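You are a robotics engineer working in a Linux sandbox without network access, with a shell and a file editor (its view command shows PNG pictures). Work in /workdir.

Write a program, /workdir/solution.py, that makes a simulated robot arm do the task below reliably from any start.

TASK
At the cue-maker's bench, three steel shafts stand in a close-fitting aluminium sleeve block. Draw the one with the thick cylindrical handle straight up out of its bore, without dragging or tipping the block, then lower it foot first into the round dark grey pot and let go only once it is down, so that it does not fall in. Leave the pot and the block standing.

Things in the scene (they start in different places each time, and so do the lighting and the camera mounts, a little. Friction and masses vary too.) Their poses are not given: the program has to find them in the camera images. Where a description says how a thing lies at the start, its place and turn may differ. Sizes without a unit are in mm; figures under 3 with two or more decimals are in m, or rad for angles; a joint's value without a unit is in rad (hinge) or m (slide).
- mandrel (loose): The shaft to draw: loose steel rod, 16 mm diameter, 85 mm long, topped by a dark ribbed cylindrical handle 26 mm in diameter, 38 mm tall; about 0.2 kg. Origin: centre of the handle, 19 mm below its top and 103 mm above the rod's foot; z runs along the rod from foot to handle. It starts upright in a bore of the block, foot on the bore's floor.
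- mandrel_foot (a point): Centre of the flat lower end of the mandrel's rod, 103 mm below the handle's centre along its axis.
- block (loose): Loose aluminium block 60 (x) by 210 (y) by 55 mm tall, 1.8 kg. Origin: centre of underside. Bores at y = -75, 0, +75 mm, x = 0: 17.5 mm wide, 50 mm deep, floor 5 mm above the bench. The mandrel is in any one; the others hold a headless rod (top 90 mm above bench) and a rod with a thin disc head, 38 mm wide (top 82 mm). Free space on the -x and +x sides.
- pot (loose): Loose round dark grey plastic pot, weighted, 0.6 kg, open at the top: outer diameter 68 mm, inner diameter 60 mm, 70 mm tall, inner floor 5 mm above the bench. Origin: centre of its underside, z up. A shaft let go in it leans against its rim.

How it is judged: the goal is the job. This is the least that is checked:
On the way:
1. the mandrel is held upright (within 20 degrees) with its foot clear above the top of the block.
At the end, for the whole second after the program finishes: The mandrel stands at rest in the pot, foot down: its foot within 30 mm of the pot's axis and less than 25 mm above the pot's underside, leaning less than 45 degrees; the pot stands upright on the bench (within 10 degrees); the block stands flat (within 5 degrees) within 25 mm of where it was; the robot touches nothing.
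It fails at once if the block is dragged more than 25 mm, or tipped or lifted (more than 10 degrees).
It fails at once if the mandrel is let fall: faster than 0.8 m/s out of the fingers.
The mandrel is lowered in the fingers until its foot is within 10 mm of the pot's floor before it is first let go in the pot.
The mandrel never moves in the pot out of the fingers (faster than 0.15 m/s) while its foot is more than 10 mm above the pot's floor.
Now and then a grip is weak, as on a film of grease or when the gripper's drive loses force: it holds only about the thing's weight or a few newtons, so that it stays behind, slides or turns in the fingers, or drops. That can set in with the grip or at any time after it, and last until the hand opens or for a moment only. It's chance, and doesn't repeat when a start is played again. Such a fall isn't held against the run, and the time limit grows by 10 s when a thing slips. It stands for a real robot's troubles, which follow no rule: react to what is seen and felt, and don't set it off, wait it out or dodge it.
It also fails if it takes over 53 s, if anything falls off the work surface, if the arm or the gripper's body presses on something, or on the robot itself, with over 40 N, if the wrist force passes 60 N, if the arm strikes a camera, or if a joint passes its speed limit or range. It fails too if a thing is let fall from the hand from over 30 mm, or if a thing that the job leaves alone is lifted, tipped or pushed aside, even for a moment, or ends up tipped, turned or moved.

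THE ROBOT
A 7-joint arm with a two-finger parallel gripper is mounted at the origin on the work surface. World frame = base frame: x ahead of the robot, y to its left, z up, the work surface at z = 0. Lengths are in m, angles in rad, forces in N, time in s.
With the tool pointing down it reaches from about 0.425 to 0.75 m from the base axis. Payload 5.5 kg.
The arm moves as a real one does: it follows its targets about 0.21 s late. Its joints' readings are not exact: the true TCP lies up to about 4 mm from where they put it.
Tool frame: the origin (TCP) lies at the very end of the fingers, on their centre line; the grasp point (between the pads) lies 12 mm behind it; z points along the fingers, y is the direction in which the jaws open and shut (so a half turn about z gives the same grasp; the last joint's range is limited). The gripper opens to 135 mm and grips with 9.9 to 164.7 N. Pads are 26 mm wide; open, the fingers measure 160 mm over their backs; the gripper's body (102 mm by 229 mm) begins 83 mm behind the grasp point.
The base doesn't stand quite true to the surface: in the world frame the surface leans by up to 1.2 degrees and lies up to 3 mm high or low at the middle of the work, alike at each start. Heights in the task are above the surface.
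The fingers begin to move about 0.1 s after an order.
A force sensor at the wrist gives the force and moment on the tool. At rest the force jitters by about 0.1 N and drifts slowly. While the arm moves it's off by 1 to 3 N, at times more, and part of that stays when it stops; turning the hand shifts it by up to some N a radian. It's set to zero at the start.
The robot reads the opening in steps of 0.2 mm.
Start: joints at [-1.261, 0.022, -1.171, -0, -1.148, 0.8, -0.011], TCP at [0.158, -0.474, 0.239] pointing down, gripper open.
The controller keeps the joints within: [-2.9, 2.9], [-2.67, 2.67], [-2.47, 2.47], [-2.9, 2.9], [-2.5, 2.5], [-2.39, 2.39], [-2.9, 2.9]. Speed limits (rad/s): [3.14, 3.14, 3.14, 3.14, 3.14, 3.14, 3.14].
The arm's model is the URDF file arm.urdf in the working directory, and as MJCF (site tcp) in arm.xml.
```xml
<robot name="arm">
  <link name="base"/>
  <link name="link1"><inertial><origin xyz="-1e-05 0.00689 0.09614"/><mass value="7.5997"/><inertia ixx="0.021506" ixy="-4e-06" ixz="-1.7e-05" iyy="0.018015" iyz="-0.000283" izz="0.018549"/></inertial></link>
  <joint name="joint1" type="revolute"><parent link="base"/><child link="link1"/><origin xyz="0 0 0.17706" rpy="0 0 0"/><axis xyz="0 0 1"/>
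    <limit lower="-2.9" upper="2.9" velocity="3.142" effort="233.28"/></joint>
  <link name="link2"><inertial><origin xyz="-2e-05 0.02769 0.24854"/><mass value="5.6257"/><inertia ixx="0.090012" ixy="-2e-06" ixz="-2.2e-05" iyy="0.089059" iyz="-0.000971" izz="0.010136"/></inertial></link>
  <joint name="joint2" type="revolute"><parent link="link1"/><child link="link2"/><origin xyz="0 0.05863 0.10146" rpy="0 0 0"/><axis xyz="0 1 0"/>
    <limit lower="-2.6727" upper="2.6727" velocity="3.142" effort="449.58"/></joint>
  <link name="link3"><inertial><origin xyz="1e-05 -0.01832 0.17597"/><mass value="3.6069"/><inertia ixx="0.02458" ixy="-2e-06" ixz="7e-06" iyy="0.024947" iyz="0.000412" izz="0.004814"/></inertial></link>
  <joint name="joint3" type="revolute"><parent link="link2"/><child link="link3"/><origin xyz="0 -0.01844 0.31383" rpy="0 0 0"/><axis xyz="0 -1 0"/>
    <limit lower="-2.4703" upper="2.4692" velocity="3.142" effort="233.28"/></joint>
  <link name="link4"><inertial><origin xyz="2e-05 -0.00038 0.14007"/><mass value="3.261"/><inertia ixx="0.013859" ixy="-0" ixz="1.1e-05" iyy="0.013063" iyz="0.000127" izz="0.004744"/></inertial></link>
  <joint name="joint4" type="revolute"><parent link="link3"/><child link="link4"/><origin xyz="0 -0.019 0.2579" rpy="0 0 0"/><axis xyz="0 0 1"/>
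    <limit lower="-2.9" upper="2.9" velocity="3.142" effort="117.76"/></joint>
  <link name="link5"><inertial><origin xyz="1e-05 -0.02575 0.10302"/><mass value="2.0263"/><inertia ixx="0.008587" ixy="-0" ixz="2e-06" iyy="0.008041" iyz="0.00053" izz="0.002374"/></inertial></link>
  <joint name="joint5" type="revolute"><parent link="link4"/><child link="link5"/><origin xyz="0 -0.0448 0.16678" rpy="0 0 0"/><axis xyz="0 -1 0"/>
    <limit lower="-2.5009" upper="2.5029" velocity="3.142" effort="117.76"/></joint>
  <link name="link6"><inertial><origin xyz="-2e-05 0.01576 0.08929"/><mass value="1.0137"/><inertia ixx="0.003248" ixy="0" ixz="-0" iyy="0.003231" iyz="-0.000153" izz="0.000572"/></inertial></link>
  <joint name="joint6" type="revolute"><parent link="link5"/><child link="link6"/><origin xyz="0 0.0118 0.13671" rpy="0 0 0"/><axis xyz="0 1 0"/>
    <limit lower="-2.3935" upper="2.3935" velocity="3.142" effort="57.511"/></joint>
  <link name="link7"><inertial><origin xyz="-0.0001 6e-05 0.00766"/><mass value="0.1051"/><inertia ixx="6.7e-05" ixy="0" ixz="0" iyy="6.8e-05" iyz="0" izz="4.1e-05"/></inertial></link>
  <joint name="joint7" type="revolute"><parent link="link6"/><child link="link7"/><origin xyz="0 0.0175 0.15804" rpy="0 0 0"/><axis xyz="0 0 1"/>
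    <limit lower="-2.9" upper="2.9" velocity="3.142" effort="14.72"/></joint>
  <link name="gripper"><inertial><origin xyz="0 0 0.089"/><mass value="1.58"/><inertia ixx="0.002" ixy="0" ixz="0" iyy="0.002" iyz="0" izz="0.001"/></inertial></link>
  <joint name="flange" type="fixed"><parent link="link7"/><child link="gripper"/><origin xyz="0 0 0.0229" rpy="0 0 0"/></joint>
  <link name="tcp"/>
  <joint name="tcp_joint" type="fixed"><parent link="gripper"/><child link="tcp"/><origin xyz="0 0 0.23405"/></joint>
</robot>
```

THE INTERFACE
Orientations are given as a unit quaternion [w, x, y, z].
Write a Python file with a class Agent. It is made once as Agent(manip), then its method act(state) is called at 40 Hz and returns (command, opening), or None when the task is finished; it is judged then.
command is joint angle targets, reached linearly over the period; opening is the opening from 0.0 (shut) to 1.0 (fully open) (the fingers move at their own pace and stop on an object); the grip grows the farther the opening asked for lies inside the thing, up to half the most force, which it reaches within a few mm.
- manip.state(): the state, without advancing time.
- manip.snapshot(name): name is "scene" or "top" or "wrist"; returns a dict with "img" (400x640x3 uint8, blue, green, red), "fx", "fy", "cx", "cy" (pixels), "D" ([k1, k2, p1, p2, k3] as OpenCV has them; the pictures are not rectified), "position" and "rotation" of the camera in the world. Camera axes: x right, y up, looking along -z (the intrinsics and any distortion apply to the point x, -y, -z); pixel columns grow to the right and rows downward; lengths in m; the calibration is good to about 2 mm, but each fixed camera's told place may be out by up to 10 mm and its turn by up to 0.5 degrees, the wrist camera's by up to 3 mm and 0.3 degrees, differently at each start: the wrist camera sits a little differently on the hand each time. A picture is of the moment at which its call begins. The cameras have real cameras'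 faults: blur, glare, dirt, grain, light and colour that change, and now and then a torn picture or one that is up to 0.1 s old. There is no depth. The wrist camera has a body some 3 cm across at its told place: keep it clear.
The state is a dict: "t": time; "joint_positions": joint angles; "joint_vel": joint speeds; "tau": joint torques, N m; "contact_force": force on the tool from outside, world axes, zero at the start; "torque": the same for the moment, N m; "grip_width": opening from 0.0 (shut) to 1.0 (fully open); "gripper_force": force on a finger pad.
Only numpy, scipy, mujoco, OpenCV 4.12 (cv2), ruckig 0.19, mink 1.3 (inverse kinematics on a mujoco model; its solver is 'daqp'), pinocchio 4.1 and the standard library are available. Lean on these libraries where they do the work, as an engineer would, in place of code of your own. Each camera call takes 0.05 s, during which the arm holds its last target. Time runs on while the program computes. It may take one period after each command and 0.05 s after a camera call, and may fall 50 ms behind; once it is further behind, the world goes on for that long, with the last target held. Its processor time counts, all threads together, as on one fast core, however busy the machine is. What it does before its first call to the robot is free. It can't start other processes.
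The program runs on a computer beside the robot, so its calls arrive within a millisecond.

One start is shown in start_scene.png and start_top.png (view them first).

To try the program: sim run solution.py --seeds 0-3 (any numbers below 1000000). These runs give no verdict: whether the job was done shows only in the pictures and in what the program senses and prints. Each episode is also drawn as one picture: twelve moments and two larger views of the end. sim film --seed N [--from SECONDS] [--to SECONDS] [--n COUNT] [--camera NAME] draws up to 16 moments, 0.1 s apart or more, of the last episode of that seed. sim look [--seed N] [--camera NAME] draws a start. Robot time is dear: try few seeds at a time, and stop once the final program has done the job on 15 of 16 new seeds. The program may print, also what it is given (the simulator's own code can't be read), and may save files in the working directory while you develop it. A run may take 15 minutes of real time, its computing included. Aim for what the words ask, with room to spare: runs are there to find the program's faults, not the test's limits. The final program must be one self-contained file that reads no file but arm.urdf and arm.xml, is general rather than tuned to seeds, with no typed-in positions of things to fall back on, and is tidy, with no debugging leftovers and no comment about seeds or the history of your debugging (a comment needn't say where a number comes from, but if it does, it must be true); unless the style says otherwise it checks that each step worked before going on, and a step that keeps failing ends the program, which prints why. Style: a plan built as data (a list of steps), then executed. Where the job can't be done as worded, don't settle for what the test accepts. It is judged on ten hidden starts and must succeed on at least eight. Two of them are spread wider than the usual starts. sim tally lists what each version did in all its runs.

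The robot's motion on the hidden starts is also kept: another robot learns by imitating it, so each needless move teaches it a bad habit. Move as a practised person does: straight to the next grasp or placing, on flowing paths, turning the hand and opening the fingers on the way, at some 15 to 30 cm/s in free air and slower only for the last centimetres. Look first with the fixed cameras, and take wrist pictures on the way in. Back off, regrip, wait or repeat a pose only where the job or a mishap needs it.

```bash
cd /workdir; ls -la; cat arm.xml; sim --help; nproc
```

View /workdir/start_scene.png

View /workdir/start_top.png

```text
total 500
drwxr-xr-x  3 agent agent   4096 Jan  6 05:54 .
drwxr-xr-x 23 root  root    4096 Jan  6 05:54 ..
-rw-r--r--  1 agent agent   3487 Jan  1  1970 arm.urdf
-rw-r--r--  1 agent agent   2418 Jan  1  1970 arm.xml
drwxr-xr-x  2 agent agent   4096 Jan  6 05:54 pics
-rw-r--r--  1 agent agent 266334 Jan  1  1970 start_scene.png
-rw-r--r--  1 agent agent 219214 Jan  1  1970 start_top.png
<mujoco model="arm">
  <compiler angle="radian" eulerseq="XYZ"/>
  <worldbody>
    <body name="link1" pos="0 0 0.17706" euler="0 0 0">
      <joint name="joint1" axis="0 0 1" range="-2.9 2.9" armature="1.71"/>
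      <inertial pos="-1e-05 0.00689 0.09614" mass="7.5997" fullinertia="0.021506 0.018015 0.018549 -4e-06 -1.7e-05 -0.000283"/>
      <body name="link2" pos="0 0.05863 0.10146" euler="0 0 0">
        <joint name="joint2" axis="0 1 0" range="-2.6727 2.6727" armature="3.37"/>
        <inertial pos="-2e-05 0.02769 0.24854" mass="5.6257" fullinertia="0.090012 0.089059 0.010136 -2e-06 -2.2e-05 -0.000971"/>
        <body name="link3" pos="0 -0.01844 0.31383" euler="0 0 0">
          <joint name="joint3" axis="0 -1 0" range="-2.4703 2.4692" armature="1.45"/>
          <inertial pos="1e-05 -0.01832 0.17597" mass="3.6069" fullinertia="0.02458 0.024947 0.004814 -2e-06 7e-06 0.000412"/>
          <body name="link4" pos="0 -0.019 0.2579" euler="0 0 0">
            <joint name="joint4" axis="0 0 1" range="-2.9 2.9" armature="2.5"/>
            <inertial pos="2e-05 -0.00038 0.14007" mass="3.261" fullinertia="0.013859 0.013063 0.004744 -0 1.1e-05 0.000127"/>
            <body name="link5" pos="0 -0.0448 0.16678" euler="0 0 0">
              <joint name="joint5" axis="0 -1 0" range="-2.5009 2.5029" armature="1.46"/>
              <inertial pos="1e-05 -0.02575 0.10302" mass="2.0263" fullinertia="0.008587 0.008041 0.002374 -0 2e-06 0.00053"/>
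              <body name="link6" pos="0 0.0118 0.13671" euler="0 0 0">
                <joint name="joint6" axis="0 1 0" range="-2.3935 2.3935" armature="0.541"/>
                <inertial pos="-2e-05 0.01576 0.08929" mass="1.0137" fullinertia="0.003248 0.003231 0.000572 0 -0 -0.000153"/>
                <body name="link7" pos="0 0.0175 0.15804" euler="0 0 0">
                  <joint name="joint7" axis="0 0 1" range="-2.9 2.9" armature="0.133"/>
                  <inertial pos="-0.0001 6e-05 0.00766" mass="0.1051" fullinertia="6.7e-05 6.8e-05 4.1e-05 0 0 0"/>
                  <body name="gripper" pos="0 0 0.0229" euler="0 0 0">
                    <inertial pos="0 0 0.089" mass="1.58" diaginertia="0.002 0.002 0.001"/>
                    <site name="tcp" pos="0 0 0.23405"/>
                  </body>
                </body>
              </body>
            </body>
          </body>
        </body>
      </body>
    </body>
  </worldbody>
</mujoco>usage: sim [-h] {run,look,film,tally} ...

positional arguments:
  {run,look,film,tally}

options:
  -h, --help            show this help message and exit
4
```

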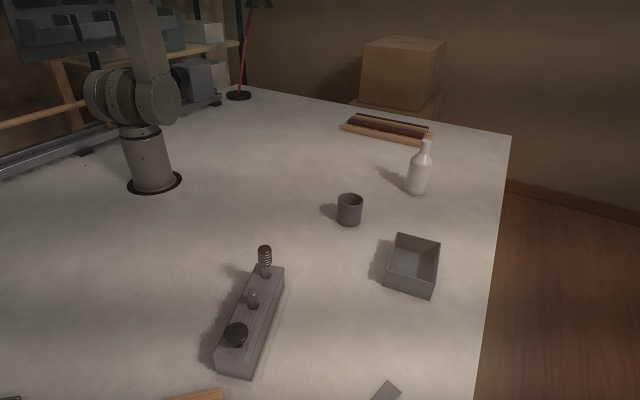

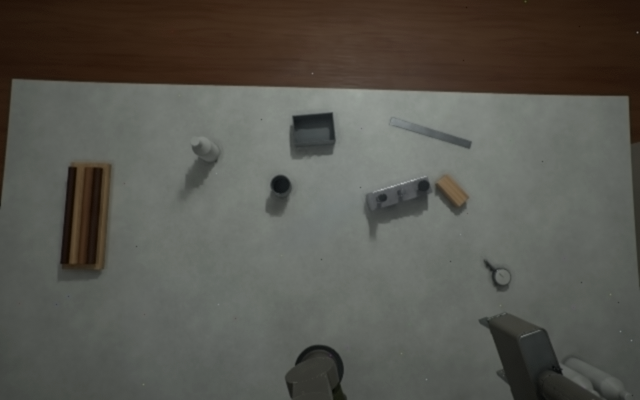

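```bash
cd /workdir; for c in run look film tally; do sim $c --help; done; ls pics; sim look --seed 1; sim look --seed 1 --camera wrist; python3 -c "import cv2,mujoco,scipy,mink,ruckig;print(cv2.__version__,mujoco.__version__,scipy.__version__)"; python3 -c "import matplotlib"
```

```text
usage: sim run [-h] [--seeds SEEDS] [--film] program

positional arguments:
  program

options:
  -h, --help     show this help message and exit
  --seeds SEEDS
  --film
usage: sim look [-h] [--seed SEED] [--camera CAMERA]

options:
  -h, --help       show this help message and exit
  --seed SEED
  --camera CAMERA
usage: sim film [-h] [--seed SEED] [--from START] [--to STOP] [--n N]
                [--camera CAMERA]

options:
  -h, --help       show this help message and exit
  --seed SEED
  --from START
  --to STOP
  --n N
  --camera CAMERA
usage: sim tally [-h] [program]

positional arguments:
  program

options:
  -h, --help  show this help message and exit
picture: /workdir/pics/look_1.png
picture: /workdir/pics/look_2.png
4.12.0 3.10.0 1.16.1
Traceback (most recent call last):
  File "<string>", line 1, in <module>
    import matplotlib
ModuleNotFoundError: No module named 'matplotlib'
```

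View /workdir/pics/look_1.png

View /workdir/pics/look_2.png

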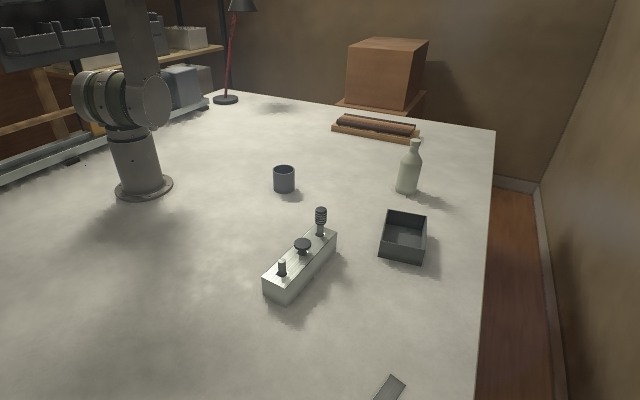

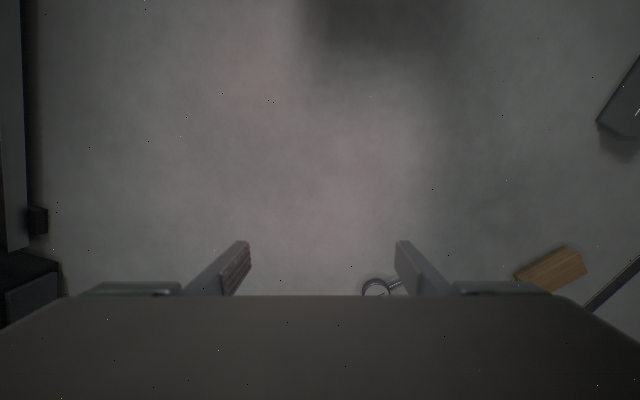

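```bash
cd /workdir; mkdir -p data; cat > cap.py <<'E'
import pickle, os, time, numpy as np
class Agent:
    def __init__(s, m):
        s.m=m
        d={'state':m.state()}
        for n in ('scene','top','wrist'):
            d[n]=[m.snapshot(n) for _ in range(2)]
        k=int(time.time()*1000)
        pickle.dump(d,open(f'/workdir/data/cap_{k}.pkl','wb'))
        print(k, os.getcwd())
        for n in ('scene','top','wrist'):
            print(n,{a:(np.round(b,4).tolist()) for a,b in d[n][0].items() if a!='img'})
        print(d['state'])
    def act(s, st): return None
E
time sim run cap.py --seeds 0-1; ls data pics
```

```text
seed 0: ran (1.6 s)
  peaks (forces smoothed over 0.04 s; joint_speed as a share of its limit): {'wrist_N': 0.03, 'joint_speed': 0.0}
  printed:
    1799214898899 /workdir
    scene {'fx': 325.38, 'fy': 324.04, 'cx': 300.79, 'cy': 206.64, 'D': [0.023, -0.038, 0.0, 0.0, 0.0], 'position': [0.8427, -0.5459, 0.5708], 'rotation': [0.8668, 0.4347, 0.1056, 0.2205]}
    top {'fx': 355.3556, 'fy': 355.3556, 'cx': 319.5, 'cy': 199.5, 'D': [-0.05, 0.06, 0.0, 0.0, 0.0], 'position': [0.459, 0.0059, 1.23], 'rotation': [-0.7028, -0.0312, 0.029, 0.7101]}
    wrist {'fx': 224.2667, 'fy': 240.0, 'cx': 330.8333, 'cy': 217.5667, 'D': [0.0, 0.0, 0.0, 0.0, 0.0], 'position': [0.1347, -0.3886, 0.4327], 'rotation': [0.9773, -0.1393, -0.0233, 0.1581]}
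    {'t': 0.0, 'joint_positions': array([-1.26140362e+00,  2.29727995e-02, -1.17155947e+00,  8.07955525e-05,
           -1.14815044e+00,  8.00181228e-01, -1.13845270e-02]), 'joint_vel': array([-6.26430651e-04, -3.00130283e-04, -6.94136669e-04, -5.74718137e-05,
            5.96351349e-04,  9.52801915e-04,  1.23487986e-04]), 'tau': array([-3.49147541e-01, -4.01002948e+01,  3.96776440e+01, -2.32249198e+00,
            5.77855810e+00, -3.36685063e-02,  7.24002244e-03]), 'contact_force': array([0., 0., 0.]), 'torque': array([-0.00221986, -0.00143589, -0.00333903]), 'gripper_force': 0.0, 'grip_width': 0.9995264871263687}
seed 1: ran (1.6 s)
  peaks (forces smoothed over 0.04 s; joint_speed as a share of its limit): {'wrist_N': 0.03, 'joint_speed': 0.0}
  printed:
    1799214896602 /workdir
    scene {'fx': 325.38, 'fy': 324.04, 'cx': 300.79, 'cy': 206.64, 'D': [0.023, -0.038, 0.0, 0.0, 0.0], 'position': [0.8475, -0.5659, 0.5285], 'rotation': [0.8553, 0.4593, 0.1056, 0.2153]}
    top {'fx': 355.3556, 'fy': 355.3556, 'cx': 319.5, 'cy': 199.5, 'D': [-0.05, 0.06, 0.0, 0.0, 0.0], 'position': [0.4364, 0.0179, 1.2478], 'rotation': [-0.699, -0.037, 0.0302, 0.7135]}
    wrist {'fx': 224.2667, 'fy': 240.0, 'cx': 330.8333, 'cy': 217.5667, 'D': [0.0, 0.0, 0.0, 0.0, 0.0], 'position': [0.1347, -0.3886, 0.4327], 'rotation': [0.9773, -0.1393, -0.0233, 0.1581]}
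    {'t': 0.0, 'joint_positions': array([-1.26139361e+00,  2.29819729e-02, -1.17157343e+00,  7.08319992e-05,
           -1.14814761e+00,  8.00207704e-01, -1.14043119e-02]), 'joint_vel': array([-5.27611699e-04, -4.91655255e-05,  5.95148493e-04,  5.27136263e-04,
            6.81178204e-04,  4.39854403e-04,  3.17092326e-04]), 'tau': array([-3.48127969e-01, -4.00927082e+01,  3.96812911e+01, -2.31346100e+00,
            5.78531613e+00, -3.07547265e-02,  7.12123693e-03]), 'contact_force': array([0., 0., 0.]), 'torque': array([ 0.00329498, -0.00753877,  0.00223042]), 'gripper_force': 0.0, 'grip_width': 0.9995264871263687}
2 run
data:
cap_1799214896602.pkl
cap_1799214898899.pkl

pics:
look_1.png
look_2.png

real	0m8.328s
user	0m0.045s
sys	0m0.015s
```

```bash
cd /workdir; mv data/cap_1799214898899.pkl data/s0.pkl; mv data/cap_1799214896602.pkl data/s1.pkl
sed -i '/for n in (.scene.,.top.,.wrist.):$/{n;/print/s/.*/            pass/}; /print(d\[/d' cap.py; sed -i 's/k=int(time.time()\*1000)/k=int(time.time()*1000)*1000+int(d["top"][0]["position"][0]*1e6)%1000/' cap.py
sim run cap.py --seeds 2-19 > cap.log; python3 - <<'E'
import re,os
t=open('cap.log').read()
for s,k in re.findall(r'seed (\d+):.*?printed:\s+(\d+)',t,re.S): os.rename(f'data/cap_{k}.pkl',f'data/s{s}.pkl')
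import pickle,cv2,numpy as np,mujoco
from scipy.spatial.transform import Rotation as R
D=[pickle.load(open(f'data/s{i}.pkl','rb')) for i in range(20)]
for n in ('scene','top'):
  for h in range(2):
    ims=[d[n][0]['img'] for d in D[h*10:h*10+10]]+[np.zeros((400,640,3),np.uint8)]*2
    cv2.imwrite(f'pics/m_{n}{h}.png',np.vstack([np.hstack(ims[i*3:i*3+3]) for i in range(4)]))
m=mujoco.MjModel.from_xml_path('arm.xml');d=mujoco.MjData(m);d.qpos[:]=D[0]['state']['joint_positions'];mujoco.mj_kinematics(m,d)
Rt=d.site_xmat[0].reshape(3,3);p=d.site_xpos[0];print(Rt,p)
w=D[0]['wrist'][0];Rc=R.from_quat(w['rotation'],scalar_first=True).as_matrix()
print(Rt.T@(w['position']-p),Rt.T@Rc)
for d in D: print(np.round(d['scene'][0]['position'],3),np.round(d['top'][0]['position'],3),np.round(d['state']['joint_positions'],3))
E
```

```text
[[-3.15332262e-01  9.48981278e-01 -3.15539998e-04]
 [ 9.48980480e-01  3.15332407e-01  1.23378564e-03]
 [ 1.27033946e-03  8.96111184e-05 -9.99999189e-01]] [ 0.15758314 -0.4741511   0.23797075]
[ 0.08870413  0.00524706 -0.1945843 ] [[ 1.15077984e-04  9.59743069e-01  2.80879383e-01]
 [ 9.99998871e-01  3.10301344e-04 -1.46998122e-03]
 [-1.49796154e-03  2.80879236e-01 -9.59741950e-01]]
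[ 0.843 -0.546  0.571] [0.459 0.006 1.23 ] [-1.261  0.023 -1.172  0.    -1.148  0.8   -0.011]
[ 0.847 -0.566  0.528] [0.436 0.018 1.248] [-1.261  0.023 -1.172  0.    -1.148  0.8   -0.011]
[ 0.861 -0.536  0.553] [0.451 0.033 1.258] [-1.261  0.023 -1.172  0.    -1.148  0.8   -0.011]
[ 0.861 -0.551  0.554] [0.464 0.016 1.258] [-1.261  0.023 -1.172  0.    -1.148  0.8   -0.011]
[ 0.858 -0.527  0.557] [0.438 0.004 1.249] [-1.261  0.023 -1.172  0.    -1.148  0.8   -0.011]
[ 0.851 -0.555  0.555] [0.448 0.028 1.238] [-1.261  0.023 -1.172  0.    -1.148  0.8   -0.011]
[ 0.845 -0.548  0.563] [0.474 0.003 1.244] [-1.261  0.023 -1.172  0.    -1.148  0.8   -0.011]
[ 0.836 -0.56   0.529] [0.432 0.006 1.233] [-1.261  0.023 -1.172  0.    -1.148  0.8   -0.011]
[ 0.879 -0.544  0.529] [0.47  0.023 1.247] [-1.261  0.023 -1.172  0.    -1.148  0.8   -0.011]
[ 0.848 -0.537  0.542] [0.451 0.018 1.255] [-1.261  0.023 -1.172  0.    -1.148  0.8   -0.011]
[ 0.846 -0.537  0.554] [0.475 0.004 1.259] [-1.261  0.023 -1.172  0.    -1.148  0.8   -0.011]
[ 0.837 -0.528  0.553] [0.443 0.008 1.26 ] [-1.261  0.023 -1.172  0.    -1.148  0.8   -0.011]
[ 0.849 -0.537  0.563] [0.456 0.024 1.241] [-1.261  0.023 -1.172  0.    -1.148  0.8   -0.011]
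[ 0.865 -0.542  0.558] [0.473 0.015 1.258] [-1.261  0.023 -1.172  0.    -1.148  0.8   -0.011]
[ 0.86  -0.553  0.548] [0.469 0.02  1.248] [-1.261  0.023 -1.172  0.    -1.148  0.8   -0.011]
[ 0.844 -0.57   0.538] [0.448 0.02  1.256] [-1.261  0.023 -1.172  0.    -1.148  0.8   -0.011]
[ 0.868 -0.546  0.538] [ 0.446 -0.006  1.252] [-1.261  0.023 -1.172  0.    -1.148  0.8   -0.011]
[ 0.858 -0.557  0.555] [0.474 0.03  1.239] [-1.261  0.023 -1.172  0.    -1.148  0.8   -0.011]
[ 0.856 -0.541  0.533] [ 4.600e-01 -1.000e-03  1.249e+00] [-1.261  0.023 -1.172  0.    -1.148  0.8   -0.011]
[ 0.871 -0.548  0.544] [0.474 0.011 1.247] [-1.261  0.023 -1.172  0.    -1.148  0.8   -0.011]
```

View /workdir/pics/m_scene0.png

View /workdir/pics/m_top0.png

View /workdir/pics/m_scene1.png

View /workdir/pics/m_top1.png

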